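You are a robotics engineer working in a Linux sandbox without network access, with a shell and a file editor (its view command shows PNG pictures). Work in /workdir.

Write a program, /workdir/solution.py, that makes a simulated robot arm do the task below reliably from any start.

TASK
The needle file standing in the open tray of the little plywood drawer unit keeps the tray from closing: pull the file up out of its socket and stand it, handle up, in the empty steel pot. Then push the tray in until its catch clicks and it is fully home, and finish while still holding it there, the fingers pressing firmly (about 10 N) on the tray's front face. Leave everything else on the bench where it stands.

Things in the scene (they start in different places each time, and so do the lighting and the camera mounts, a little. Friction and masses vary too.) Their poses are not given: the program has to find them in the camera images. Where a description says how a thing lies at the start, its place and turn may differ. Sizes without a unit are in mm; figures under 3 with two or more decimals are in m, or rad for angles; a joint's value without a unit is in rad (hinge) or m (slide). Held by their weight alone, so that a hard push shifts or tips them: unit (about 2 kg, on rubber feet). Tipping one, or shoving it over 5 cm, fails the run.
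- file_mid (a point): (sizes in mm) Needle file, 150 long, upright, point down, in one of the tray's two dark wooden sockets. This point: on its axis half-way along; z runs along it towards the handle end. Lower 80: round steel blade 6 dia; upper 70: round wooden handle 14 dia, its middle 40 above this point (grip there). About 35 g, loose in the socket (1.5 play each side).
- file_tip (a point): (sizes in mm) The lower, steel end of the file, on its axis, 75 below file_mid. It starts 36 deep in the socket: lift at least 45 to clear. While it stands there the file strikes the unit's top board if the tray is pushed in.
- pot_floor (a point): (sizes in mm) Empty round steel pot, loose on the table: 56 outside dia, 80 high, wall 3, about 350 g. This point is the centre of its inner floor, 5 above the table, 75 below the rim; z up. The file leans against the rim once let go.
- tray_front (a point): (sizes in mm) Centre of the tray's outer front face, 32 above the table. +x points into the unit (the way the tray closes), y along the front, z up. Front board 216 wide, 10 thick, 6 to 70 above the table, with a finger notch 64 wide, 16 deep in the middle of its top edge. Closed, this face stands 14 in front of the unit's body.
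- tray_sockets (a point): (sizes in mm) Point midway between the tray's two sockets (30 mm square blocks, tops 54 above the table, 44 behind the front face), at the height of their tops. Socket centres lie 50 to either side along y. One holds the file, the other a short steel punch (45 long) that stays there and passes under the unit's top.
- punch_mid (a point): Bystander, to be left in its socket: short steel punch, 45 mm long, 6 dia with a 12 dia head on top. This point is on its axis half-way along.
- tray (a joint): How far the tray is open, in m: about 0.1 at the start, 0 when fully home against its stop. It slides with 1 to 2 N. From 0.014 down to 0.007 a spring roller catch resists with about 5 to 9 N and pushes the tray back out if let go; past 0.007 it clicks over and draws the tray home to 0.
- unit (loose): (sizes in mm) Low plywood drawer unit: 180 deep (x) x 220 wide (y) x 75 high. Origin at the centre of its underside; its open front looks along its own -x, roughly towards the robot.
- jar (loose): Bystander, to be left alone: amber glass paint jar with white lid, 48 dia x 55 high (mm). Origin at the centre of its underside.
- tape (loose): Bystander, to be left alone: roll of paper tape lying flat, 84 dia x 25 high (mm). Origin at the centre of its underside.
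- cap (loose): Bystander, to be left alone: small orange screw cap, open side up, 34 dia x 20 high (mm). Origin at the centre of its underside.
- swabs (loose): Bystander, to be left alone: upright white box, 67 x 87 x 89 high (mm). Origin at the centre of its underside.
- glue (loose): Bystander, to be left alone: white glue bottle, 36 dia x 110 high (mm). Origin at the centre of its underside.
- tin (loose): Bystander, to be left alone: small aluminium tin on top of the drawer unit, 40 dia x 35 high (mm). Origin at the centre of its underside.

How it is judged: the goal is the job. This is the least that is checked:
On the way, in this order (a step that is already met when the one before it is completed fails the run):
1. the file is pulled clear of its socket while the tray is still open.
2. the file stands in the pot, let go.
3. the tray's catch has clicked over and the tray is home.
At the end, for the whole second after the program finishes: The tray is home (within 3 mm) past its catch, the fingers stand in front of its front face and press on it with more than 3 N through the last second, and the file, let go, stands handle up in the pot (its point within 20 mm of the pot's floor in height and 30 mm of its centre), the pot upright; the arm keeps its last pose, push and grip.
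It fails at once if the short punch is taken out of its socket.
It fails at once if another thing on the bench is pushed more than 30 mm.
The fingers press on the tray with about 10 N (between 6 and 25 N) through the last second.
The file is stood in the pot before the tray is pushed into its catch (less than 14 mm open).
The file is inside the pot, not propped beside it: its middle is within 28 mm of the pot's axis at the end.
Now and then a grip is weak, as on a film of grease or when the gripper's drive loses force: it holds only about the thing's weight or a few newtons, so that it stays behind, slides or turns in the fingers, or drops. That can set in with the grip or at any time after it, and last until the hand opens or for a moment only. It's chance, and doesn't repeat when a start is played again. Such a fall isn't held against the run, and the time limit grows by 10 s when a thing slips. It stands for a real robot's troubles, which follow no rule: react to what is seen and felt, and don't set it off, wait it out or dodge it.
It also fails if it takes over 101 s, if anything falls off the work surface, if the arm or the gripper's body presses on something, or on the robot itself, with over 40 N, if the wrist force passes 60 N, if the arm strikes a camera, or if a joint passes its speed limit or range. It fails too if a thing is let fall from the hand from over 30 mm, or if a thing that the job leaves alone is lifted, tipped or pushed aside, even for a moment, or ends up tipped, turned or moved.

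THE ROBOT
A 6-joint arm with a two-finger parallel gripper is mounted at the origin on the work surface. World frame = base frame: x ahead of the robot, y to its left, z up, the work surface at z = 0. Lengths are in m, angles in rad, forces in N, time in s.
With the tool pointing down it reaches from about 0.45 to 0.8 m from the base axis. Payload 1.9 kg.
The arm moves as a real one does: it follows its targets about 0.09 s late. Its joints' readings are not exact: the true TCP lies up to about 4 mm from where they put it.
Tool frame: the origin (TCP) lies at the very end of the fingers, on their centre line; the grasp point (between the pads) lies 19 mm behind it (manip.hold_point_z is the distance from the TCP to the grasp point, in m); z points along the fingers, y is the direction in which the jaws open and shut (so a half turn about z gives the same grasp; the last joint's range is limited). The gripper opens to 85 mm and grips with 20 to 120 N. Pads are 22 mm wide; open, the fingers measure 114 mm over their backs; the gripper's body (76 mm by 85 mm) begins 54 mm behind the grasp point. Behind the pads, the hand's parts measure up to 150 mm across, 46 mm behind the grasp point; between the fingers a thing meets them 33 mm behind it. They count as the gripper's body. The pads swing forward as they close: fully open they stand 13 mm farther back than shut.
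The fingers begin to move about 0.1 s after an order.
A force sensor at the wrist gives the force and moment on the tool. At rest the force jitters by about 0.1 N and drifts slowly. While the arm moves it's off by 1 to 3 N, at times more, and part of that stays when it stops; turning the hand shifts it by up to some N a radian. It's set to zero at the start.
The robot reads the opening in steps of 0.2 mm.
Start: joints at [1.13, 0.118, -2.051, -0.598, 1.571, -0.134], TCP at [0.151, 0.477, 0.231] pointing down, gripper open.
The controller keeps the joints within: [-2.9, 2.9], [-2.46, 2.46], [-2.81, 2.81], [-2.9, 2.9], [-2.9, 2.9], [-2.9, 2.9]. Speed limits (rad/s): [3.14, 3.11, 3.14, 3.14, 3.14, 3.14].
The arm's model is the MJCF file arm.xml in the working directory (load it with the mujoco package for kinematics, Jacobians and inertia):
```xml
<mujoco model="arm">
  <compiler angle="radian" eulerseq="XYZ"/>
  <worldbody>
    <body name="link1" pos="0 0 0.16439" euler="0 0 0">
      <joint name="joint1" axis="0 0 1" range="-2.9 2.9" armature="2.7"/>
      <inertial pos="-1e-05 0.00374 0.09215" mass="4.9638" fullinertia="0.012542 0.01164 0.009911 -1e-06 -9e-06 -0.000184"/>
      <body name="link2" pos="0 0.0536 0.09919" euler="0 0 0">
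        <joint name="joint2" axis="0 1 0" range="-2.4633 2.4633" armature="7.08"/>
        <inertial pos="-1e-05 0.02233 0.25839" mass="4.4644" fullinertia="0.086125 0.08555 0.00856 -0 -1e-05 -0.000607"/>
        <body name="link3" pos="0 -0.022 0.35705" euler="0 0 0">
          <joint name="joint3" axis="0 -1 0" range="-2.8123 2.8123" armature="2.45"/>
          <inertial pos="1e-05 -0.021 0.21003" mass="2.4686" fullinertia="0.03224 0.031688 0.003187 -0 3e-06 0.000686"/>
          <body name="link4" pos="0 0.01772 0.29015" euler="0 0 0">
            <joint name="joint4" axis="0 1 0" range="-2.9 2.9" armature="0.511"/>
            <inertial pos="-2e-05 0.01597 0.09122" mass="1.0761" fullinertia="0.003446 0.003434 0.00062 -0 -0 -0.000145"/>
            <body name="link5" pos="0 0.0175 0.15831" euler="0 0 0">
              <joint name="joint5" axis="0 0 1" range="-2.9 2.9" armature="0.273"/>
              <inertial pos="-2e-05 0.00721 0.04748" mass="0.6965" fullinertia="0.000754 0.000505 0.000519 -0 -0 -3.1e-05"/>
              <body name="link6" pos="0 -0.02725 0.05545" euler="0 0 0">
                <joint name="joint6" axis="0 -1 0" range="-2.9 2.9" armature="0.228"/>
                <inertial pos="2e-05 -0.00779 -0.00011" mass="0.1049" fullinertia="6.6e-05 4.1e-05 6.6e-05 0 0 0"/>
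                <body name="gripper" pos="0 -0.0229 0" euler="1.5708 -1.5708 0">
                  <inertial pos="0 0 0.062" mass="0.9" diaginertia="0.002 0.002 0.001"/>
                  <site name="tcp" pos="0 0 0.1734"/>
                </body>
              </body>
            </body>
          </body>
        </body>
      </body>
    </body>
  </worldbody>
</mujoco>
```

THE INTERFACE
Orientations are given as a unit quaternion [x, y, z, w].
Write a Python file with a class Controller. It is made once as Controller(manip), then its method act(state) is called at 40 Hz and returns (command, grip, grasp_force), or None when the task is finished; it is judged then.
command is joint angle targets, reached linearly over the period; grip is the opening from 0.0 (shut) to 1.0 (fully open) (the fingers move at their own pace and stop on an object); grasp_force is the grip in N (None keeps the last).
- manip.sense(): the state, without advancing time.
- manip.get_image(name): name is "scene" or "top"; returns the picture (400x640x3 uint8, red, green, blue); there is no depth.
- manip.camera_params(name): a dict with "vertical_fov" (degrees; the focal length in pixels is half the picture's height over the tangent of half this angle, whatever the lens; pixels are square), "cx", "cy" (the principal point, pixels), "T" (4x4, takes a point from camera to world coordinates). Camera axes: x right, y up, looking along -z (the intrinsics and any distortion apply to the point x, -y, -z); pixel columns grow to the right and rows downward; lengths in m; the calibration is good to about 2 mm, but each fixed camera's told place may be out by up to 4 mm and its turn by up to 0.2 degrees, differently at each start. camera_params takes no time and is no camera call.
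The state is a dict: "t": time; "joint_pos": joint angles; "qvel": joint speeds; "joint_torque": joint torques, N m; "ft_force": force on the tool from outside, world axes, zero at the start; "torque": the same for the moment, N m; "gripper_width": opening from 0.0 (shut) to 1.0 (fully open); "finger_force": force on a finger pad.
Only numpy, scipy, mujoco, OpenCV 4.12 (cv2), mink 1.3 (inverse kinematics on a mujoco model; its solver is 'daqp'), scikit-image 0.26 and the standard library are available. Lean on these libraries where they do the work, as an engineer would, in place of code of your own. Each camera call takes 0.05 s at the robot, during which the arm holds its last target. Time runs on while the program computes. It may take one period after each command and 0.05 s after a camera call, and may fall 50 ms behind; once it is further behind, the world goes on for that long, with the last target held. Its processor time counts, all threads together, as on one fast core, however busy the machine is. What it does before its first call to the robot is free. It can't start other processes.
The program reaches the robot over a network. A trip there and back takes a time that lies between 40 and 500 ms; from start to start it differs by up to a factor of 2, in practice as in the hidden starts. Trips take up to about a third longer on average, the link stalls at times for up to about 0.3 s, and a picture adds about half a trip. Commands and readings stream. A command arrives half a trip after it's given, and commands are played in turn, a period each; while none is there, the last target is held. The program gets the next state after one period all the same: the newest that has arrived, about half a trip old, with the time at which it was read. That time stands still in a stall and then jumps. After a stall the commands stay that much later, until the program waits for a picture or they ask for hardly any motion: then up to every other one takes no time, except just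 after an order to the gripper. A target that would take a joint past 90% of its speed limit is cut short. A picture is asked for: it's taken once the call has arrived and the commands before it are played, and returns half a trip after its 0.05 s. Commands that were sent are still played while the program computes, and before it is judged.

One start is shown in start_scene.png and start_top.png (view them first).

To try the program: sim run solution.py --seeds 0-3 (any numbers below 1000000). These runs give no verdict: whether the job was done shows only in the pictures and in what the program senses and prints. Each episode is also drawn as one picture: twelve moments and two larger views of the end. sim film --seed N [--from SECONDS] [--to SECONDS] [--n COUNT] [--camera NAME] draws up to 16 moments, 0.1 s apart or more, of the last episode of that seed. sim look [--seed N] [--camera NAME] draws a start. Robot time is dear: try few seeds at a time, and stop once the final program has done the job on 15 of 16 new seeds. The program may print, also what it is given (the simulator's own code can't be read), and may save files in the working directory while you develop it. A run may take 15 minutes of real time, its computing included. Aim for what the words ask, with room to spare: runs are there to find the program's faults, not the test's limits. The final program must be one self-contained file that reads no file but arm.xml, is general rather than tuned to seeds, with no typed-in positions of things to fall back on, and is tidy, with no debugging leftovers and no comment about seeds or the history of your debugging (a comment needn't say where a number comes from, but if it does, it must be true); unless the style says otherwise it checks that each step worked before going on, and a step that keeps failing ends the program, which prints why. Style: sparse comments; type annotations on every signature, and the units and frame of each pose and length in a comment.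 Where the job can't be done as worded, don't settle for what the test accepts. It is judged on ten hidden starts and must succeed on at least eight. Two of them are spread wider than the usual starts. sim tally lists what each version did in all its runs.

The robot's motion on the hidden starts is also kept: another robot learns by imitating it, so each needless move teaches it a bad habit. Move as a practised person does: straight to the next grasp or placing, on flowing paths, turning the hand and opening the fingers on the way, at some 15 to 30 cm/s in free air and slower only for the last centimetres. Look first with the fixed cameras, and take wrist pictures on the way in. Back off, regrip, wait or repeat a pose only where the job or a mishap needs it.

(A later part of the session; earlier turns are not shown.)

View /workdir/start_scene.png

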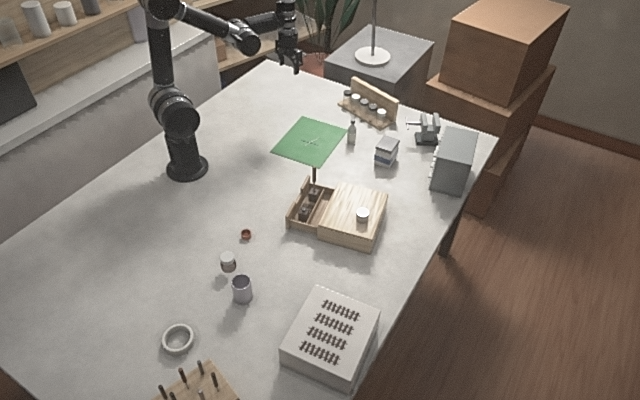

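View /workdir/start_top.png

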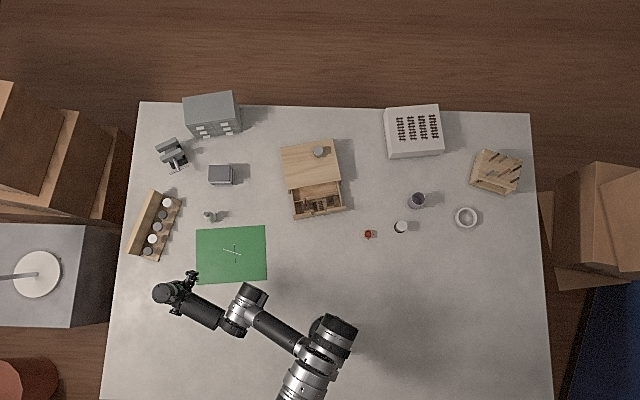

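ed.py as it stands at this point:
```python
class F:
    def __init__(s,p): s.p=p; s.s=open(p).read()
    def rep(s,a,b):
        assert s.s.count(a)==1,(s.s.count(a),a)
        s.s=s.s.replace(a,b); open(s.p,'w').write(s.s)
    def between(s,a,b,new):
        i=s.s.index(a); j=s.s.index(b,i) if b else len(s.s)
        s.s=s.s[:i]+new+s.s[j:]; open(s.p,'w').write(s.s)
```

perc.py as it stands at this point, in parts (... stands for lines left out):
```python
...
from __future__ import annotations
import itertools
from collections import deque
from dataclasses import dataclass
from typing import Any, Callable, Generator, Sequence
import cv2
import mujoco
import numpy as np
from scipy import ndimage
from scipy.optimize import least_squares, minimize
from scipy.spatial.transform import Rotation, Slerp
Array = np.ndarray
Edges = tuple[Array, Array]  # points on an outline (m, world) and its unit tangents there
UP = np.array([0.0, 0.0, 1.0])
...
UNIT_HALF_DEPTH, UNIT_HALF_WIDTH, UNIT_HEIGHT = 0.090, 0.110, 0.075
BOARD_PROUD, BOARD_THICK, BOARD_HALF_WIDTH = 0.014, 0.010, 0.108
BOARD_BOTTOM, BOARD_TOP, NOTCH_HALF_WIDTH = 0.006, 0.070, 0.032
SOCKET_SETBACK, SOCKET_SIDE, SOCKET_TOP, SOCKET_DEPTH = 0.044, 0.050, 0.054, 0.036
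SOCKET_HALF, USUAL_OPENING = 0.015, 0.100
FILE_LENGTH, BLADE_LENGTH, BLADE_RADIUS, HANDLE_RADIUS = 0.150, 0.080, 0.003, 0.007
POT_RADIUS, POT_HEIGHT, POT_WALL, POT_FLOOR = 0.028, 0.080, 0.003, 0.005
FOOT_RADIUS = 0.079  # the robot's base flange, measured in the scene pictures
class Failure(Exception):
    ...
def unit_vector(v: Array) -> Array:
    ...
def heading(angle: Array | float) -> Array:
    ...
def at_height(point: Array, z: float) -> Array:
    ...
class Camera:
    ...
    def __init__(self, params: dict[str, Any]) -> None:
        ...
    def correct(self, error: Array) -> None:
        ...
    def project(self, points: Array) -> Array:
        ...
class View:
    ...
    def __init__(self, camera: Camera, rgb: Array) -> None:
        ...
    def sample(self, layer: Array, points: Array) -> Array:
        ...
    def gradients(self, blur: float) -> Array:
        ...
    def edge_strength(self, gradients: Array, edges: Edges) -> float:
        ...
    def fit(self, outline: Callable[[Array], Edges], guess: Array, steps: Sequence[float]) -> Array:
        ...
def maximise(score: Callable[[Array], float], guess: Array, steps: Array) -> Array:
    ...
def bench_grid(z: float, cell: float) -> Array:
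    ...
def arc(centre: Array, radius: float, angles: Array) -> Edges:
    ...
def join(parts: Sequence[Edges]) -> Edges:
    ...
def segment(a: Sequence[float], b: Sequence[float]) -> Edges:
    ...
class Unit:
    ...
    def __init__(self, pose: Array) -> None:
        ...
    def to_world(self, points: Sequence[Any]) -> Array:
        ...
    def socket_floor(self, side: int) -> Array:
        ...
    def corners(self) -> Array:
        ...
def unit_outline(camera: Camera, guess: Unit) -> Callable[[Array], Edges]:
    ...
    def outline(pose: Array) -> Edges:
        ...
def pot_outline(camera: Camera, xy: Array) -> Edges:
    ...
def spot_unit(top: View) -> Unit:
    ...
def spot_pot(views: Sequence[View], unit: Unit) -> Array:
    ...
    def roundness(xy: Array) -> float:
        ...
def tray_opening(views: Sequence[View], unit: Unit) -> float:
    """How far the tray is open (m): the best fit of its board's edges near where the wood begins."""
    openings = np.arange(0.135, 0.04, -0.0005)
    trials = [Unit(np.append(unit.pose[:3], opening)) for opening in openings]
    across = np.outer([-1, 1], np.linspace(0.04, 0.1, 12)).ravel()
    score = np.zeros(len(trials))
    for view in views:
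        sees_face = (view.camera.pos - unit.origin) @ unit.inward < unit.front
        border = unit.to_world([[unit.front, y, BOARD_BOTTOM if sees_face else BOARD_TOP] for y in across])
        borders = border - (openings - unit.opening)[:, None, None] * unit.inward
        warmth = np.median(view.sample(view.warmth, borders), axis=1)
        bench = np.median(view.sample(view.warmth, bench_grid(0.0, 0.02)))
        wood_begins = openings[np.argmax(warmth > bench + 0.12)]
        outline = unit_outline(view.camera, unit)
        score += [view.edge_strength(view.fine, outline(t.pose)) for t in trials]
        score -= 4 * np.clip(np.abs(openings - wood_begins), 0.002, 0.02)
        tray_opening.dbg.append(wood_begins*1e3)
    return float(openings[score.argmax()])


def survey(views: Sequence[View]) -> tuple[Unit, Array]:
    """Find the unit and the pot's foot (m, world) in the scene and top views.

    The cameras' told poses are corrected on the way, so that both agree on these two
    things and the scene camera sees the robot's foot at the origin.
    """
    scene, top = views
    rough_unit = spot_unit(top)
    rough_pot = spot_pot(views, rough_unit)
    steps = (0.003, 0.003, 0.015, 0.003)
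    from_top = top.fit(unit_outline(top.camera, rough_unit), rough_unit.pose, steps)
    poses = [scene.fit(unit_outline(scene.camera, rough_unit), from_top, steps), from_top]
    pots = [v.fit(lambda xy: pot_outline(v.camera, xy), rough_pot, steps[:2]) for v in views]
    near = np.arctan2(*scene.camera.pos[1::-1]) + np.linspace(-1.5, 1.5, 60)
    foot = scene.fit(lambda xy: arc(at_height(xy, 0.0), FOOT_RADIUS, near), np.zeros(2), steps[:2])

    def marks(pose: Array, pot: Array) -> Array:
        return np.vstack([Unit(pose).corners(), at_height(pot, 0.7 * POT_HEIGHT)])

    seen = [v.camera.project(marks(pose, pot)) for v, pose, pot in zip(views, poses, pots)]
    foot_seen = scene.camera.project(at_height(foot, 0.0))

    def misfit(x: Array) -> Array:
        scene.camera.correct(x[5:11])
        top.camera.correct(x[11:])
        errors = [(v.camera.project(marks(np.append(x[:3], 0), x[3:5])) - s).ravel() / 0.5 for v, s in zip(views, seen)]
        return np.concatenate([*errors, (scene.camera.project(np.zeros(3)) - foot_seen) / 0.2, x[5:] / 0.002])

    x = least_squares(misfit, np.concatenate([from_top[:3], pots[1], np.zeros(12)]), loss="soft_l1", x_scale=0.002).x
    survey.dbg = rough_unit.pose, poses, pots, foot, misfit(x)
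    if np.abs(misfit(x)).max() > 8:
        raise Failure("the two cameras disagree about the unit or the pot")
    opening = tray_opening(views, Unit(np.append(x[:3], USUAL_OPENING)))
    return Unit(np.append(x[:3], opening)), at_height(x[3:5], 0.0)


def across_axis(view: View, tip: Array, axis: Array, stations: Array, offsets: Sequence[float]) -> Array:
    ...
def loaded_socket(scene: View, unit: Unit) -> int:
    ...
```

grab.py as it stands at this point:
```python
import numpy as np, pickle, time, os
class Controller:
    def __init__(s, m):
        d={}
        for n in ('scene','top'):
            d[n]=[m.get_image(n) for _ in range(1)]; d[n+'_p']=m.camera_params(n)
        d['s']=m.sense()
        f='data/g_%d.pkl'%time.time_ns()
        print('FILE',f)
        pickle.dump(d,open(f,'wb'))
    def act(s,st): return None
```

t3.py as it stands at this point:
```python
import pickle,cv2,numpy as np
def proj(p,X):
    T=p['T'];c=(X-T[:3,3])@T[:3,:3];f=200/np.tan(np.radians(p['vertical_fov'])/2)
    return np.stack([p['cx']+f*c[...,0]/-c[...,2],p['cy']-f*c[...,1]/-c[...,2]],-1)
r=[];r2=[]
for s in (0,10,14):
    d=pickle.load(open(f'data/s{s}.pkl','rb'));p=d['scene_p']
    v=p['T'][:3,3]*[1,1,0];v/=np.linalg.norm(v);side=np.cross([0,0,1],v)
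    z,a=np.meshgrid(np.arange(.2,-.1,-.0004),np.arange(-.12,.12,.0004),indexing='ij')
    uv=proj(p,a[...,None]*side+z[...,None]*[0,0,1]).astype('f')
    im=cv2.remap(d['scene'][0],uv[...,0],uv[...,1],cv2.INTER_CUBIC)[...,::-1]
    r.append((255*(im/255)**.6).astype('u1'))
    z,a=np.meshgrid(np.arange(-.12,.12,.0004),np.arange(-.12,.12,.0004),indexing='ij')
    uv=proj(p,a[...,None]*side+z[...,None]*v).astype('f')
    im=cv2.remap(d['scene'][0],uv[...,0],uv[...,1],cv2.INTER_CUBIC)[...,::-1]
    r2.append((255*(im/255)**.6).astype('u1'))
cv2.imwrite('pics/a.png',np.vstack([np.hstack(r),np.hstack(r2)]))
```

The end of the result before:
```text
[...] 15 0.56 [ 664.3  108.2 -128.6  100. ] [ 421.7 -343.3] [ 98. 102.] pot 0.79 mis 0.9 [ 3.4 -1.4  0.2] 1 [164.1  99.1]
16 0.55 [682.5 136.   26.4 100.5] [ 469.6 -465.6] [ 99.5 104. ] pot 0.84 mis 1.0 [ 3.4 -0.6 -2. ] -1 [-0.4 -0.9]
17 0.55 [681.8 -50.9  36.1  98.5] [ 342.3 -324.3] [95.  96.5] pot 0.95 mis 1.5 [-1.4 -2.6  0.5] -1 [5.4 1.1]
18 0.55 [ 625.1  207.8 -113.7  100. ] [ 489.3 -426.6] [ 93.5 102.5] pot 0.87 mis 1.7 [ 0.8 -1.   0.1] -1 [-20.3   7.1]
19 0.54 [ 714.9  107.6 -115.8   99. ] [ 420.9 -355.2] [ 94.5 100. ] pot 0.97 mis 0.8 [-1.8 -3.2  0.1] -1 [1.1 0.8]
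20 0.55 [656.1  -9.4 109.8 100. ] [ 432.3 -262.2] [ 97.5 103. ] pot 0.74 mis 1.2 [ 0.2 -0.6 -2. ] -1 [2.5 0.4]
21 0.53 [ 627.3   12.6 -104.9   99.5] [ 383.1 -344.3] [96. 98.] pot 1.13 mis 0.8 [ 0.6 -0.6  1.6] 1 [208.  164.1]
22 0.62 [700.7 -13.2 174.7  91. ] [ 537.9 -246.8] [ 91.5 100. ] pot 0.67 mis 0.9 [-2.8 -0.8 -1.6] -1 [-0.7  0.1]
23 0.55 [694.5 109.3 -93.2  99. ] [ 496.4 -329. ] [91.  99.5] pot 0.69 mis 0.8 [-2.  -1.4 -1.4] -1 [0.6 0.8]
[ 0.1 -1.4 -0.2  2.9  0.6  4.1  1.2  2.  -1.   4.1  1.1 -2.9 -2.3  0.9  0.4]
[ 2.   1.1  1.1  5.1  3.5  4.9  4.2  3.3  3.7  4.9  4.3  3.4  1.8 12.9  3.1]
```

```bash
cd /workdir; python - <<'E'
from ed import F
f=F('perc.py')
f.between("    openings = np.arange(0.135","def survey",'''    top = views[1]
    openings = np.arange(0.135, 0.04, -0.0005)
    border = unit.to_world([[unit.front, y, BOARD_BOTTOM] for y in np.linspace(-0.1, 0.1, 30)])
    warmth = np.median(top.sample(top.warmth, border - (openings - unit.opening)[:, None, None] * unit.inward), axis=1)
    bench = np.median(top.sample(top.warmth, bench_grid(0.0, 0.02)))
    wood_begins = openings[np.argmax(warmth > bench + 0.13)]
    outlines = [unit_outline(v.camera, unit) for v in views]

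    def fit(opening: float) -> float:
        pose = np.append(unit.pose[:3], opening)
        return sum(v.edge_strength(v.fine, outline(pose)) for v, outline in zip(views, outlines))

    return float(max(openings[np.abs(openings - wood_begins) < 0.005], key=fit))


''')
E
python t4.py 0 24 | cut -c1-42 | paste - - -
cat > ctl0.py <<'E'


import mink, pickle, time
PERIOD=0.025
class Arm:
    def __init__(self,q):
        self.model=mujoco.MjModel.from_xml_path('arm.xml');self.c=mink.Configuration(self.model);self.c.update(q)
        self.task=mink.FrameTask('tcp','site',1.0,0.3);self.m=mink.Configuration(self.model)
    def fk(self,q):
        self.m.update(q);T=self.m.get_transform_frame_to_world('tcp','site').as_matrix();return T[:3,3],Rotation.from_matrix(T[:3,:3])
    def ik(self,p,r):
        self.task.set_target(mink.SE3.from_rotation_and_translation(mink.SO3.from_matrix(r.as_matrix()),p))
        for _ in range(2): self.c.integrate_inplace(mink.solve_ik(self.c,[self.task],1.0,'daqp',damping=1e-6),1.0)
        return self.c.q
def down(yaw,tilt=0): return Rotation.from_euler('ZYX',[yaw,-tilt,np.pi])
class Controller:
    def __init__(s,m):
        s.m=m;s.log=[];s.pics=[];s.tag='';s.grip=1;s.force=40
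        s.par=[m.camera_params(n) for n in ('scene','top')];s.cams=[Camera(p) for p in s.par]
        s.g=s.run()
    def look(s):
        ims=[s.m.get_image(n) for n in ('scene','top')];s.pics.append(ims);return [View(c,i) for c,i in zip(s.cams,ims)]
    def act(s,st):
        s.st=st
        try: next(s.g)
        except StopIteration:
            f='data/g_%d.pkl'%time.time_ns();print('FILE',f);pickle.dump(dict(log=s.log,pics=s.pics,par=s.par,unit=s.u.pose,pot=s.pot),open(f,'wb'));return None
        q=s.arm.ik(s.p,s.r);s.log.append((s.tag,s.p.copy(),s.arm.fk(st['joint_pos'])[0],dict(st)))
        return q,s.grip,s.force
    def move(s,*legs):
        T=[0];P=[np.r_[s.p,s.r.as_quat()]];r0=s.r
        for p,r,v in legs:
            q=r.as_quat();q=q*np.sign(q@P[-1][3:])
            T.append(T[-1]+max(np.linalg.norm(p-P[-1][:3])/v,(r*r0.inv()).magnitude()/1.2,1e-3));P.append(np.r_[p,q]);r0=r
        w=np.hanning(19)[1:-1];w/=w.sum();t=np.arange(-15,T[-1]/PERIOD+17)*PERIOD
        for x in np.transpose([np.convolve(np.interp(t,T,c),w,'valid') for c in np.transpose(P)]):
            s.p,s.r=x[:3],Rotation.from_quat(x[3:]);yield
    def wait(s,t):
        for _ in range(int(t/PERIOD)): yield
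    def run(s):
        V=s.look();u,pot=survey(V);s.u,s.pot=u,pot;sock=u.socket_floor(loaded_socket(V[0],u))
        s.arm=Arm(s.st['joint_pos']);s.p,s.r=s.arm.fk(s.st['joint_pos']);R=down(u.pose[2])
        s.tag='go';s.grip=.55
        yield from s.move((at_height(sock,.215),R,.28),(at_height(sock,.15),R,.15),(at_height(sock,.126),R,.08))
        s.tag='close';s.grip=0;yield from s.wait(1)
        s.tag='carry';R2=R
        yield from s.move((at_height(sock,.17),R,.1),(at_height(sock,.24),R,.2),(at_height(pot,.24),R2,.26))
        s.look();s.tag='down'
        yield from s.move((at_height(pot,.14),R2,.15),(at_height(pot,.119),R2,.05),(at_height(pot,.111),R2,.01))
        yield from s.wait(.4)
        s.tag='open';s.grip=.7;yield from s.wait(.5)
        s.tag='away';face=u.to_world([u.front,0,.024]);pre=face-.04*u.inward
        yield from s.move((at_height(pot,.21),R2,.2),(at_height(pre,.15),R,.28))
        s.grip=0
        yield from s.move((pre,R,.15))
        s.look();s.tag='push'
        home=face+(u.opening-.011)*u.inward;R3=down(u.pose[2],.17)
        yield from s.move((face-.005*u.inward,R,.05),(home-.022*u.inward,R3,.1))
        s.tag='creep';f0=s.st['ft_force']
        while (f0-s.st['ft_force'])@u.inward<9 or (s.p-home)@u.inward<-.003:
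            s.p=s.p+u.inward*.005*PERIOD;yield
            if (s.p-home)@u.inward>.01:break
        s.tag='hold';yield from s.wait(1.5)
E
cat perc.py ctl0.py > dev.py
cat > go.sh <<'E'
sim run ${2:-dev.py} --seeds $1 | awk '/^seed/{s=$2; sub(":","",s)} /FILE/{system("mv "$2" data/r"s".pkl");next} {print}'
E
sh go.sh 0
cat > show.py <<'E'
import pickle,sys,numpy as np
np.set_printoptions(precision=1,suppress=True,linewidth=200,floatmode='fixed',sign=' ')
d=pickle.load(open(f'data/r{sys.argv[1]}.pkl','rb'));u=d['unit'];c,s=np.cos(u[2]),np.sin(u[2]);A=np.array([[c,s,0],[-s,c,0],[0,0,1]]);o=np.r_[u[:2],0]-.104*A[0]
st=int(sys.argv[2]);tags=sys.argv[3:]
for i,(tag,p,m,S) in enumerate(d['log']):
    if i%st==0 and (not tags or tag in tags): print(i,tag,'%.2f'%S['t'],A@(p-o)*1e3,A@(m-o)*1e3,A@S['ft_force'],'w%.1f f%.1f'%(S['gripper_width']*85,S['finger_force']))
E
python show.py 0 5 close carry down open push creep hold
```

```text
0 0.68 [ 647.9   56.2 -144.2  100.5] [ 542	1 0.60 [713.4 137.2 330.1  99.5] [ 634.2 -	2 0.54 [ 689.9  168.8 -104.1   98.5] [ 502
3 0.48 [682.4 -22.9 142.9 100.5] [ 438.3 -	4 0.49 [ 725.4   76.  -111.8   99.5] [ 449	5 0.48 [751.3  88.3  -9.4  99.5] [ 575.2 -
6 0.47 [711.3  62.8  34.6 100. ] [ 516.6 -	7 0.48 [697.  204.  -33.5 100.5] [ 458.1 -	8 0.49 [697.2 197.6 246.9 102. ] [ 428.7 -
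9 0.49 [711.5  -3.3 238.6  99.5] [ 473.1 -	10 0.47 [740.   55.8 -74.2 100. ] [ 527.9 	11 0.49 [ 645.9   10.3 -133.8  100.5] [ 40
12 0.48 [650.  123.1 -71.6 101. ] [ 567.7 	13 0.48 [693.6 180.1 -21.8  99.5] [ 430.  	14 0.49 [729.2 -21.4 282.1 100. ] [ 414.  
15 0.50 [ 664.3  108.2 -128.6  100. ] [ 42	16 0.52 [682.5 136.   26.4 100. ] [ 469.6 	17 0.62 [681.8 -50.9  36.1 100. ] [ 342.3 
18 0.53 [ 625.1  207.8 -113.7  100. ] [ 48	19 0.55 [ 714.9  107.6 -115.8   99.5] [ 42	20 0.49 [656.1  -9.4 109.8 100. ] [ 432.3 
21 0.49 [ 627.3   12.6 -104.9  100.5] [ 38	22 0.57 [700.7 -13.2 174.7 100.5] [ 537.9 	23 0.49 [694.5 109.3 -93.2  99.5] [ 496.4 
[ 0.1 -1.4 -0.2  2.9  0.6  4.1  1.2  2.  -	[ 2.   1.1  1.1  5.1  3.5  4.9  4.2  3.3  	
seed 0: ran (28.06 s, 0.32 s of it while the program computed)
  peaks (forces smoothed over 0.04 s; joint_speed as a share of its limit): {'wrist_N': 12.09, 'joint_speed': 0.28}
  printed:
seed 0 drawn, picture: /workdir/pics/film_25_0.png
1 run
120 close 4.01 [-56.5  50.0 126.0] [-56.2  49.8 131.1] [ 0.8 -0.3 -0.4] w46.7 f0.0
125 close 4.13 [-56.5  50.0 126.0] [-56.5  49.8 126.9] [ 1.2 -1.4 -0.4] w46.7 f0.0
130 close 4.23 [-56.5  50.0 126.0] [-56.3  49.8 126.7] [ 1.1 -0.8 -0.1] w46.7 f0.0
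135 close 4.38 [-56.5  50.0 126.0] [-56.2  49.8 126.8] [ 1.1 -0.7 -0.2] w29.8 f0.0
140 close 4.50 [-56.5  50.0 126.0] [-56.2  49.8 126.5] [ 1.2 -1.4  2.5] w12.8 f38.9
145 close 4.63 [-56.5  50.0 126.0] [-56.1  49.8 126.5] [ 0.8 -1.2  2.8] w12.8 f38.9
150 close 4.75 [-56.5  50.0 126.0] [-56.1  49.9 126.4] [ 0.7 -1.4  3.6] w12.8 f38.9
155 close 4.88 [-56.5  50.0 126.0] [-56.1  49.9 126.4] [ 0.6 -1.4  4.0] w12.8 f39.0
160 carry 5.00 [-56.5  50.0 126.8] [-56.1  49.9 126.4] [ 0.5 -1.4  4.4] w12.8 f39.0
165 carry 5.13 [-56.5  50.0 132.4] [-56.1  49.9 126.4] [ 0.5 -1.5  4.7] w12.8 f39.0
170 carry 5.25 [-56.5  50.0 143.5] [-56.1  49.9 126.4] [ 0.4 -1.6  4.8] w12.8 f39.1
175 carry 5.38 [-56.5  50.0 156.1] [-56.5  49.8 126.2] [ 1.2 -0.5  0.8] w13.6 f11.5
180 carry 5.49 [-56.5  50.0 171.2] [-59.5  49.0 128.3] [ 0.6 -0.9 -1.4] w13.6 f10.0
185 carry 5.62 [-56.5  50.0 192.3] [-58.4  49.3 142.2] [-0.4  0.3 -0.9] w12.8 f39.0
190 carry 5.76 [-56.3  49.4 216.5] [-58.3  49.3 156.2] [-0.3 -0.3 -1.0] w12.8 f39.0
195 carry 5.88 [-54.2  40.2 234.2] [-58.4  49.2 170.6] [ 1.3 -1.4 -0.7] w12.8 f39.0
200 carry 6.00 [-48.3  15.6 239.8] [-58.3  49.3 192.3] [ 1.6 -0.1 -0.5] w12.8 f39.0
205 carry 6.12 [-40.8 -15.8 240.0] [-57.7  49.2 215.5] [ 0.4 -0.1 -0.1] w12.8 f39.0
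210 carry 6.25 [-33.3 -47.4 240.0] [-54.5  39.3 234.6] [-0.0  0.1  0.7] w12.8 f39.0
215 carry 6.38 [-25.7 -79.0 240.0] [-47.7  14.0 239.9] [ 1.1 -0.5 -0.7] w12.8 f39.0
220 carry 6.50 [ -18.2 -110.6  240.0] [-39.0 -17.6 240.9] [-0.4 -1.4 -0.9] w12.8 f39.0
225 carry 6.62 [ -10.7 -142.2  240.0] [-32.4 -47.5 240.7] [ 0.7 -0.4 -0.2] w12.8 f39.0
230 carry 6.75 [  -3.1 -173.8  240.0] [-26.1 -81.3 240.3] [ 0.8 -1.1 -0.4] w12.8 f39.0
235 carry 6.88 [   4.4 -205.4  240.0] [ -18.4 -112.8  240.6] [ 1.4 -0.9  0.6] w12.8 f39.0
240 carry 7.01 [  12.0 -237.0  240.0] [ -10.2 -146.4  240.6] [ 0.8 -1.1 -0.1] w12.8 f39.0
245 carry 7.11 [  19.5 -268.7  240.0] [  -4.1 -171.6  240.6] [ 0.5 -0.3  0.1] w12.8 f39.0
250 carry 7.25 [  27.0 -300.3  240.0] [   4.6 -207.4  240.6] [ 0.4 -0.7 -1.3] w12.8 f39.0
255 carry 7.38 [  34.6 -331.9  240.0] [  12.3 -238.9  240.6] [ 1.2 -0.6 -0.5] w12.8 f39.0
260 carry 7.51 [  42.1 -363.5  240.0] [  20.5 -272.5  240.6] [ 0.5 -0.4 -0.8] w12.8 f39.0
265 carry 7.63 [  49.6 -395.0  240.0] [  28.2 -304.1  240.7] [ 0.3 -0.7 -0.8] w12.8 f39.0
270 carry 7.76 [  56.1 -422.3  240.0] [  35.9 -335.6  240.7] [ 0.4 -0.3  0.2] w12.8 f39.0
275 carry 7.88 [  59.1 -434.9  240.0] [  43.1 -365.1  240.7] [ 0.9  0.0  0.2] w12.8 f39.0
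280 carry 8.01 [  59.5 -436.4  240.0] [  51.2 -398.4  240.7] [ 0.6 -1.6 -0.8] w12.8 f39.0
285 down 8.94 [  59.5 -436.4  238.8] [  59.5 -436.3  240.0] [ 0.8 -0.8 -0.5] w12.8 f39.0
290 down 9.06 [  59.5 -436.4  230.4] [  59.5 -436.4  240.0] [ 0.7 -0.8 -0.5] w12.8 f39.0
295 down 9.19 [  59.5 -436.4  213.7] [  59.5 -436.4  240.0] [ 0.8 -1.1 -0.3] w12.8 f39.0
300 down 9.32 [  59.5 -436.4  195.0] [  59.8 -436.6  238.7] [ 0.8 -0.7  0.1] w12.8 f39.0
305 down 9.43 [  59.5 -436.4  176.3] [  60.7 -437.2  230.9] [ 0.6 -0.4  1.0] w12.8 f39.0
310 down 9.57 [  59.5 -436.4  157.7] [  60.0 -436.7  210.8] [ 1.1 -1.0 -0.3] w12.8 f39.0
315 down 9.68 [  59.5 -436.4  142.5] [  59.4 -436.4  193.2] [ 1.3 -1.0 -1.3] w12.8 f39.0
320 down 9.81 [  59.5 -436.4  133.5] [  60.1 -436.8  179.5] [ 1.1 -1.1  0.3] w12.8 f39.0
325 down 9.93 [  59.5 -436.4  127.1] [  59.9 -436.7  161.9] [ 0.6 -0.5 -0.9] w12.8 f39.0
330 down 10.06 [  59.5 -436.4  121.6] [  59.5 -436.4  143.8] [ 1.1  0.0 -0.8] w12.8 f39.0
335 down 10.18 [  59.5 -436.4  118.3] [  59.4 -436.4  134.2] [ 0.8 -0.7 -1.0] w12.8 f39.0
340 down 10.31 [  59.5 -436.4  116.9] [  59.8 -436.6  128.2] [ 0.9 -1.2 -0.2] w12.8 f39.0
345 down 10.43 [  59.5 -436.4  115.6] [  59.7 -436.5  122.6] [ 1.1 -0.7 -0.7] w12.8 f39.0
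350 down 10.57 [  59.5 -436.4  114.4] [  59.4 -436.4  118.4] [ 0.9 -1.1 -0.5] w12.8 f39.0
355 down 10.68 [  59.5 -436.4  113.1] [  59.5 -436.4  117.1] [ 1.2 -0.9 -0.1] w12.8 f39.0
360 down 10.80 [  59.5 -436.4  111.9] [  59.6 -436.5  116.2] [ 0.7 -1.0 -0.1] w12.8 f39.0
365 down 10.93 [  59.5 -436.4  111.2] [  59.6 -436.4  114.7] [ 0.8 -0.9 -0.8] w12.8 f39.0
370 down 11.07 [  59.5 -436.4  111.0] [  59.8 -436.6  113.6] [ 0.4 -0.3  3.5] w12.8 f39.4
375 down 11.19 [  59.5 -436.4  111.0] [  60.3 -436.9  113.5] [-0.7 -0.3  7.4] w12.8 f39.8
380 down 11.31 [  59.5 -436.4  111.0] [  60.7 -437.1  113.4] [-1.1  0.1  9.5] w12.8 f40.1
385 down 11.43 [  59.5 -436.4  111.0] [  60.8 -437.2  113.4] [-1.0 -0.1  9.7] w12.8 f40.1
390 open 11.55 [  59.5 -436.4  111.0] [  60.8 -437.2  113.4] [-1.0  0.0  9.7] w12.8 f40.1
395 open 11.69 [  59.5 -436.4  111.0] [  60.8 -437.2  113.4] [-1.1 -0.1  9.7] w12.8 f40.1
400 open 11.82 [  59.5 -436.4  111.0] [  60.8 -437.2  113.4] [-1.0 -0.1  9.6] w12.8 f40.1
405 open 11.93 [  59.5 -436.4  111.0] [  60.5 -437.0  112.8] [ 1.4 -0.9  0.5] w18.8 f0.0
565 push 16.79 [-140.5    0.0   24.0] [-140.8   -0.1   23.8] [ 0.7 -0.8 -0.5] w0.0 f0.0
570 push 16.91 [-139.4    0.0   24.0] [-140.7   -0.0   23.9] [ 1.0 -0.9 -0.3] w0.0 f0.0
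575 push 17.04 [-135.3    0.0   24.0] [-140.6   -0.0   23.9] [ 0.7 -1.0 -0.1] w0.0 f0.0
580 push 17.16 [-129.2   -0.0   24.0] [-140.4    0.0   24.0] [ 0.6 -0.8 -0.1] w0.0 f0.0
585 push 17.29 [-123.0    0.0   24.0] [-137.8    0.6   25.1] [ 0.7 -0.9  0.1] w0.0 f0.0
590 push 17.41 [-116.7   -0.0   24.0] [-134.2    1.3   24.6] [ 0.7 -1.2 -0.5] w0.0 f0.0
595 push 17.53 [-110.3    0.0   24.0] [-128.3    1.9   24.5] [ 0.8 -0.5 -1.2] w0.0 f0.0
600 push 17.66 [-101.9   -0.0   24.0] [-122.0    1.3   24.3] [ 0.2 -0.6 -0.0] w0.0 f0.0
605 push 17.77 [-90.5  -0.0  24.0] [-116.1    0.7   24.2] [ 0.5 -0.5 -0.4] w0.0 f0.0
610 push 17.91 [-78.0  -0.0  24.0] [-108.8    0.4   24.7] [-5.0 -0.0 -1.3] w0.0 f3.0
615 push 18.03 [-65.5   0.0  24.0] [-100.1    0.5   25.5] [-1.7 -0.5  1.7] w0.0 f1.0
620 push 18.16 [-53.0   0.0  24.0] [-88.3   0.4  25.0] [-1.2 -0.4  1.0] w0.0 f0.9
625 push 18.29 [-41.3   0.0  24.0] [-75.3   0.2  23.9] [-0.3 -0.5  1.8] w0.0 f0.9
630 push 18.41 [-34.4  -0.0  24.0] [-63.7   0.1  23.7] [-1.3 -0.1  1.0] w0.0 f0.9
635 push 18.53 [-33.0   0.0  24.0] [-51.4   0.1  23.5] [-1.2  0.2 -0.4] w0.0 f0.9
640 creep 18.64 [-32.6   0.0  24.0] [-41.4   0.0  23.4] [-0.9  0.5 -1.3] w0.0 f0.8
645 creep 18.77 [-32.0   0.0  24.0] [-34.2  -0.1  23.4] [ 0.1 -0.1 -0.8] w0.0 f0.6
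650 creep 18.92 [-31.4   0.0  24.0] [-33.1  -0.2  23.7] [-0.0 -0.9 -1.1] w0.0 f0.6
655 creep 19.04 [-30.7   0.0  24.0] [-32.6  -0.1  24.0] [-0.2 -1.5 -1.1] w0.0 f0.6
660 creep 19.17 [-30.1   0.0  24.0] [-31.4   0.1  24.6] [-0.4 -0.9 -1.0] w0.0 f0.6
665 creep 19.28 [-29.5   0.0  24.0] [-30.7   0.1  24.7] [-0.6  0.2  0.3] w0.0 f0.6
670 creep 19.42 [-28.9   0.0  24.0] [-30.1  -0.0  24.4] [-0.5 -0.5  1.0] w0.0 f0.6
675 creep 19.54 [-28.2   0.0  24.0] [-29.8  -0.1  24.1] [-0.2 -0.4  1.4] w0.0 f0.6
680 creep 19.67 [-27.6   0.0  24.0] [-29.3  -0.1  24.0] [-0.4 -0.1  1.4] w0.0 f0.6
685 creep 19.77 [-27.0   0.0  24.0] [-28.8  -0.1  23.9] [-0.4 -0.4  1.6] w0.0 f0.6
690 creep 19.91 [-26.4   0.0  24.0] [-28.2  -0.1  23.9] [-0.4 -0.6  1.5] w0.0 f0.6
695 creep 20.04 [-25.7   0.0  24.0] [-27.5  -0.2  23.8] [-0.6 -0.4  1.6] w0.0 f0.6
700 creep 20.16 [-25.1   0.0  24.0] [-26.9  -0.1  23.8] [-0.3 -0.5  1.5] w0.0 f0.6
705 creep 20.28 [-24.5   0.0  24.0] [-26.3  -0.2  23.8] [-0.5 -0.8  1.4] w0.0 f0.6
710 creep 20.40 [-23.9   0.0  24.0] [-25.7  -0.2  23.8] [-0.4 -0.8  1.4] w0.0 f0.6
715 creep 20.54 [-23.2   0.0  24.0] [-25.0  -0.2  23.9] [-0.0 -0.7  1.2] w0.0 f0.6
720 creep 20.67 [-22.6   0.0  24.0] [-24.4  -0.2  23.9] [ 0.0 -0.4  0.8] w0.0 f0.6
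725 creep 20.77 [-22.0   0.0  24.0] [-23.9  -0.2  23.9] [-0.4 -0.3  1.0] w0.0 f0.6
730 creep 20.92 [-21.4   0.0  24.0] [-23.1  -0.2  23.9] [-0.7 -0.6  0.5] w0.0 f0.6
735 creep 21.04 [-20.7   0.0  24.0] [-22.6  -0.1  23.9] [-1.8 -1.0  1.1] w0.0 f1.2
740 creep 21.17 [-20.1   0.0  24.0] [-22.2  -0.1  23.8] [-5.7 -1.6  4.2] w0.0 f3.2
745 creep 21.27 [-19.5   0.0  24.0] [-21.9  -0.1  23.7] [-9.0 -2.0  7.2] w0.0 f4.9
750 creep 21.41 [-18.9   0.0  24.0] [-21.3  -0.1  23.7] [-8.2 -1.8  6.6] w0.0 f4.5
755 creep 21.53 [-18.2   0.0  24.0] [-20.6  -0.1  23.8] [-7.7 -1.6  5.2] w0.0 f4.1
760 creep 21.64 [-17.6   0.0  24.0] [-20.0  -0.1  23.8] [-6.6 -1.5  4.1] w0.0 f3.7
765 creep 21.78 [-17.0   0.0  24.0] [-19.3  -0.1  23.8] [-5.8 -1.1  3.5] w0.0 f3.4
770 creep 21.91 [-16.4   0.0  24.0] [-18.6  -0.1  23.9] [-5.2 -1.5  3.2] w0.0 f3.1
775 creep 22.04 [-15.7   0.0  24.0] [-17.9  -0.1  23.9] [-4.9 -1.2  2.3] w0.0 f2.8
780 creep 22.16 [-15.1   0.0  24.0] [-17.3  -0.1  23.9] [-4.2 -1.3  1.2] w0.0 f2.4
785 creep 22.28 [-14.5   0.0  24.0] [-16.6  -0.1  24.0] [-3.7 -1.4  0.0] w0.0 f2.1
790 creep 22.41 [-13.9   0.0  24.0] [-15.8  -0.1  24.1] [-2.8 -1.2 -1.6] w0.0 f1.8
795 creep 22.54 [-13.2   0.0  24.0] [-15.0  -0.1  24.2] [-2.0 -1.4 -3.0] w0.0 f1.5
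800 creep 22.66 [-12.6   0.0  24.0] [-14.1  -0.0  24.5] [-1.6 -1.4 -2.2] w0.0 f1.1
805 creep 22.77 [-12.0   0.0  24.0] [-13.3   0.1  24.8] [-0.6 -1.1 -1.7] w0.0 f0.8
810 creep 22.91 [-11.4   0.0  24.0] [-12.5   0.1  24.9] [-0.3 -0.6 -0.7] w0.0 f0.5
815 creep 23.03 [-10.7   0.0  24.0] [-11.9   0.1  24.9] [ 0.3 -1.1  0.4] w0.0 f0.2
820 creep 23.17 [-10.1   0.0  24.0] [-11.4   0.1  24.6] [ 0.6 -0.8  0.1] w0.0 f0.1
825 creep 23.28 [-9.5  0.0 24.0] [-11.0   0.0  24.3] [ 0.5 -0.9  0.0] w0.0 f0.0
830 creep 23.41 [-8.9  0.0 24.0] [-10.5  -0.0  24.1] [ 0.7 -0.7  0.1] w0.0 f0.0
835 creep 23.53 [-8.2  0.0 24.0] [-9.9 -0.0 24.1] [ 0.8 -0.5  0.0] w0.0 f0.0
840 creep 23.66 [-7.6  0.0 24.0] [-9.4 -0.0 24.0] [ 0.7 -1.1 -0.0] w0.0 f0.0
845 creep 23.78 [-7.0  0.0 24.0] [-8.8  0.1 24.0] [ 0.9 -0.9  0.2] w0.0 f0.0
850 creep 23.91 [-6.4  0.0 24.0] [-8.4  0.1 23.9] [-4.0 -1.4  3.1] w0.0 f2.5
855 creep 24.03 [-5.7  0.0 24.0] [-8.2  0.1 23.7] [-9.8 -2.3  7.6] w0.0 f5.2
860 creep 24.06 [-5.1  0.0 24.0] [-8.1  0.1 23.8] [-8.8 -2.0  6.8] w0.0 f4.8
865 creep 24.06 [-4.5  0.0 24.0] [-8.1  0.1 23.8] [-8.8 -2.0  6.8] w0.0 f4.8
870 creep 24.41 [-3.9  0.0 24.0] [-7.0  0.3 23.8] [-7.8 -1.9  5.6] w-0.0 f4.4
875 creep 24.53 [-3.2  0.0 24.0] [-6.9  0.3 23.8] [-9.3 -2.2  7.0] w0.0 f5.1
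880 creep 24.66 [-2.6  0.0 24.0] [-6.3  0.5 23.8] [-8.6 -1.3  6.7] w-0.0 f4.7
885 creep 24.78 [-2.0  0.0 24.0] [-5.6  0.5 23.8] [-9.1 -0.7  6.7] w-0.0 f4.7
890 creep 24.91 [-1.4  0.0 24.0] [-4.9  0.5 23.8] [-9.1 -0.8  6.6] w-0.0 f4.7
895 hold 25.03 [-1.0  0.0 24.0] [-4.3  0.5 23.8] [-8.5 -0.9  6.3] w-0.0 f4.7
900 hold 25.17 [-1.0  0.0 24.0] [-3.7  0.5 23.8] [-8.6 -0.8  6.4] w-0.0 f4.7
905 hold 25.27 [-1.0  0.0 24.0] [-3.1  0.5 23.8] [-8.7 -1.0  6.6] w-0.0 f4.7
910 hold 25.42 [-1.0  0.0 24.0] [-2.4  0.5 23.8] [-8.4 -0.7  6.6] w-0.0 f4.7
915 hold 25.53 [-1.0  0.0 24.0] [-1.8  0.5 23.8] [-8.5 -0.9  6.7] w-0.0 f4.6
920 hold 25.67 [-1.0  0.0 24.0] [-1.7  0.5 23.8] [-8.4 -0.9  6.7] w-0.0 f4.7
925 hold 25.79 [-1.0  0.0 24.0] [-1.7  0.5 23.8] [-8.5 -0.9  6.7] w-0.0 f4.7
930 hold 25.92 [-1.0  0.0 24.0] [-1.7  0.5 23.8] [-8.5 -0.8  6.6] w-0.0 f4.7
935 hold 26.03 [-1.0  0.0 24.0] [-1.7  0.5 23.8] [-8.5 -0.9  6.8] w-0.0 f4.7
940 hold 26.17 [-1.0  0.0 24.0] [-1.7  0.5 23.8] [-8.6 -0.9  6.8] w-0.0 f4.7
945 hold 26.28 [-1.0  0.0 24.0] [-1.7  0.5 23.8] [-8.5 -0.9  6.7] w-0.0 f4.7
950 hold 26.41 [-1.0  0.0 24.0] [-1.7  0.5 23.8] [-8.5 -0.9  6.6] w-0.0 f4.7
```

View /workdir/pics/film_25_0.png

```bash
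cd /workdir; python show.py 0 1 creep | sed -n '205,240p'; python -c "
import pickle,cv2,numpy as np
d=pickle.load(open('data/r0.pkl','rb'))
r=[np.hstack([cv2.resize(p[0][130:330,170:400,::-1],None,fx=3.5,fy=3.5,interpolation=cv2.INTER_CUBIC),cv2.resize(p[1][110:310,260:490,::-1],None,fx=3.5,fy=3.5,interpolation=cv2.INTER_CUBIC)]) for p in d['pics'][1:]]
cv2.imwrite('pics/a.png',np.vstack(r))"; sim tally
```

View /workdir/pics/a.png

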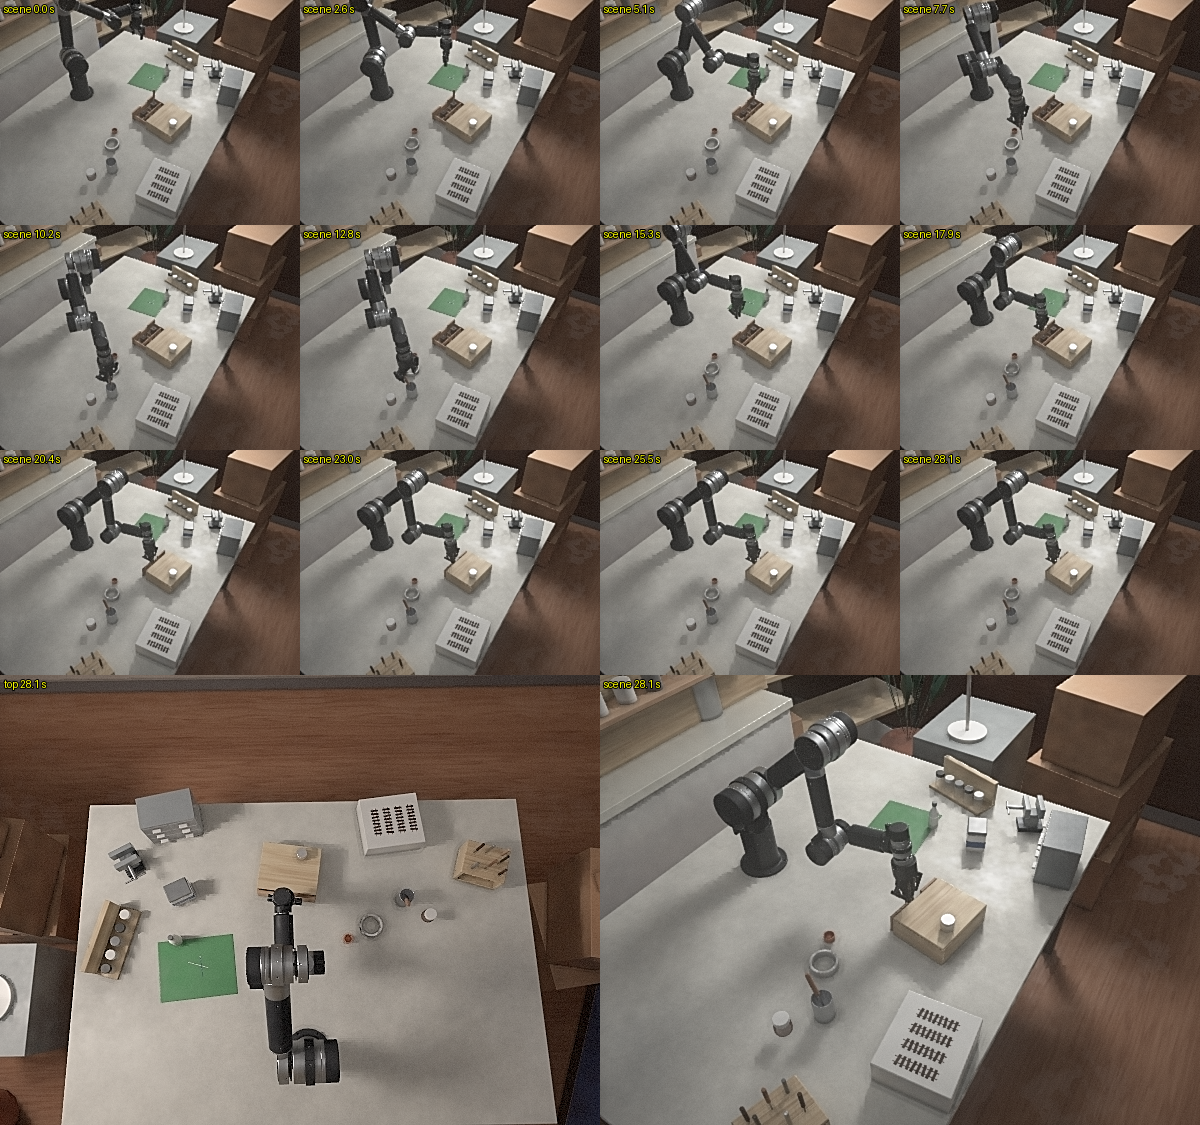

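```text
842 creep 23.70 [-7.4  0.0 24.0] [-9.2 -0.0 24.0] [ 0.5 -1.1  0.4] w0.0 f0.0
843 creep 23.73 [-7.2  0.0 24.0] [-9.0  0.1 24.0] [ 0.7 -1.2  0.1] w0.0 f0.0
844 creep 23.76 [-7.1  0.0 24.0] [-8.9  0.1 24.0] [ 0.8 -0.9  0.1] w0.0 f0.0
845 creep 23.78 [-7.0  0.0 24.0] [-8.8  0.1 24.0] [ 0.9 -0.9  0.2] w0.0 f0.0
846 creep 23.81 [-6.9  0.0 24.0] [-8.7  0.1 24.0] [ 0.8 -0.9  0.0] w0.0 f0.0
847 creep 23.83 [-6.7  0.0 24.0] [-8.5  0.1 24.0] [-0.3 -0.9  0.4] w0.0 f0.7
848 creep 23.87 [-6.6  0.0 24.0] [-8.5  0.1 23.9] [-2.2 -1.1  1.7] w0.0 f1.5
849 creep 23.89 [-6.5  0.0 24.0] [-8.4  0.1 23.9] [-3.2 -1.3  2.5] w0.0 f2.0
850 creep 23.91 [-6.4  0.0 24.0] [-8.4  0.1 23.9] [-4.0 -1.4  3.1] w0.0 f2.5
851 creep 23.94 [-6.2  0.0 24.0] [-8.3  0.1 23.8] [-5.6 -1.5  4.4] w0.0 f3.3
852 creep 23.97 [-6.1  0.0 24.0] [-8.3  0.1 23.8] [-7.2 -1.8  5.2] w0.0 f4.0
853 creep 23.98 [-6.0  0.0 24.0] [-8.3  0.1 23.8] [-7.7 -2.0  5.5] w0.0 f4.2
854 creep 24.01 [-5.9  0.0 24.0] [-8.2  0.1 23.8] [-9.6 -2.2  7.1] w0.0 f5.1
855 creep 24.03 [-5.7  0.0 24.0] [-8.2  0.1 23.7] [-9.8 -2.3  7.6] w0.0 f5.2
856 creep 24.06 [-5.6  0.0 24.0] [-8.1  0.1 23.8] [-8.8 -2.0  6.8] w0.0 f4.8
857 creep 24.06 [-5.5  0.0 24.0] [-8.1  0.1 23.8] [-8.8 -2.0  6.8] w0.0 f4.8
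858 creep 24.06 [-5.4  0.0 24.0] [-8.1  0.1 23.8] [-8.8 -2.0  6.8] w0.0 f4.8
859 creep 24.06 [-5.2  0.0 24.0] [-8.1  0.1 23.8] [-8.8 -2.0  6.8] w0.0 f4.8
860 creep 24.06 [-5.1  0.0 24.0] [-8.1  0.1 23.8] [-8.8 -2.0  6.8] w0.0 f4.8
861 creep 24.06 [-5.0  0.0 24.0] [-8.1  0.1 23.8] [-8.8 -2.0  6.8] w0.0 f4.8
862 creep 24.06 [-4.9  0.0 24.0] [-8.1  0.1 23.8] [-8.8 -2.0  6.8] w0.0 f4.8
863 creep 24.06 [-4.7  0.0 24.0] [-8.1  0.1 23.8] [-8.8 -2.0  6.8] w0.0 f4.8
864 creep 24.06 [-4.6  0.0 24.0] [-8.1  0.1 23.8] [-8.8 -2.0  6.8] w0.0 f4.8
865 creep 24.06 [-4.5  0.0 24.0] [-8.1  0.1 23.8] [-8.8 -2.0  6.8] w0.0 f4.8
866 creep 24.32 [-4.4  0.0 24.0] [-7.0  0.3 23.8] [-7.8 -1.9  5.4] w0.0 f4.4
867 creep 24.34 [-4.2  0.0 24.0] [-7.0  0.3 23.8] [-7.7 -2.1  5.5] w0.0 f4.4
868 creep 24.36 [-4.1  0.0 24.0] [-7.0  0.3 23.8] [-7.8 -1.9  5.5] w0.0 f4.5
869 creep 24.38 [-4.0  0.0 24.0] [-7.0  0.3 23.8] [-7.8 -2.0  5.5] w-0.0 f4.4
870 creep 24.41 [-3.9  0.0 24.0] [-7.0  0.3 23.8] [-7.8 -1.9  5.6] w-0.0 f4.4
871 creep 24.43 [-3.7  0.0 24.0] [-7.0  0.3 23.8] [-7.7 -2.0  5.6] w-0.0 f4.4
872 creep 24.46 [-3.6  0.0 24.0] [-7.0  0.3 23.8] [-7.7 -2.0  5.5] w-0.0 f4.4
873 creep 24.48 [-3.5  0.0 24.0] [-7.0  0.3 23.8] [-7.7 -1.9  5.4] w0.0 f4.4
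874 creep 24.51 [-3.4  0.0 24.0] [-6.9  0.3 23.8] [-8.7 -2.2  6.1] w0.0 f4.9
875 creep 24.53 [-3.2  0.0 24.0] [-6.9  0.3 23.8] [-9.3 -2.2  7.0] w0.0 f5.1
876 creep 24.56 [-3.1  0.0 24.0] [-6.8  0.4 23.8] [-8.3 -1.7  6.6] w-0.0 f4.6
877 creep 24.58 [-3.0  0.0 24.0] [-6.7  0.4 23.8] [-8.0 -1.7  6.0] w-0.0 f4.6
version 1, grab.py: 2 runs, on seeds 0-1; peak wrist force 0 N, highest fall 0 mm, largest shift of a thing to be left alone 0 mm
version 2, grab.py: 22 runs, on seeds 2-23; peak wrist force 0 N, highest fall 0 mm, largest shift of a thing to be left alone 0 mm
version 3, dev.py: 1 runs, on seeds 0; peak wrist force 12 N, highest fall 1 mm, largest shift of a thing to be left alone 7 mm
The program as it stands hasn't run.
```

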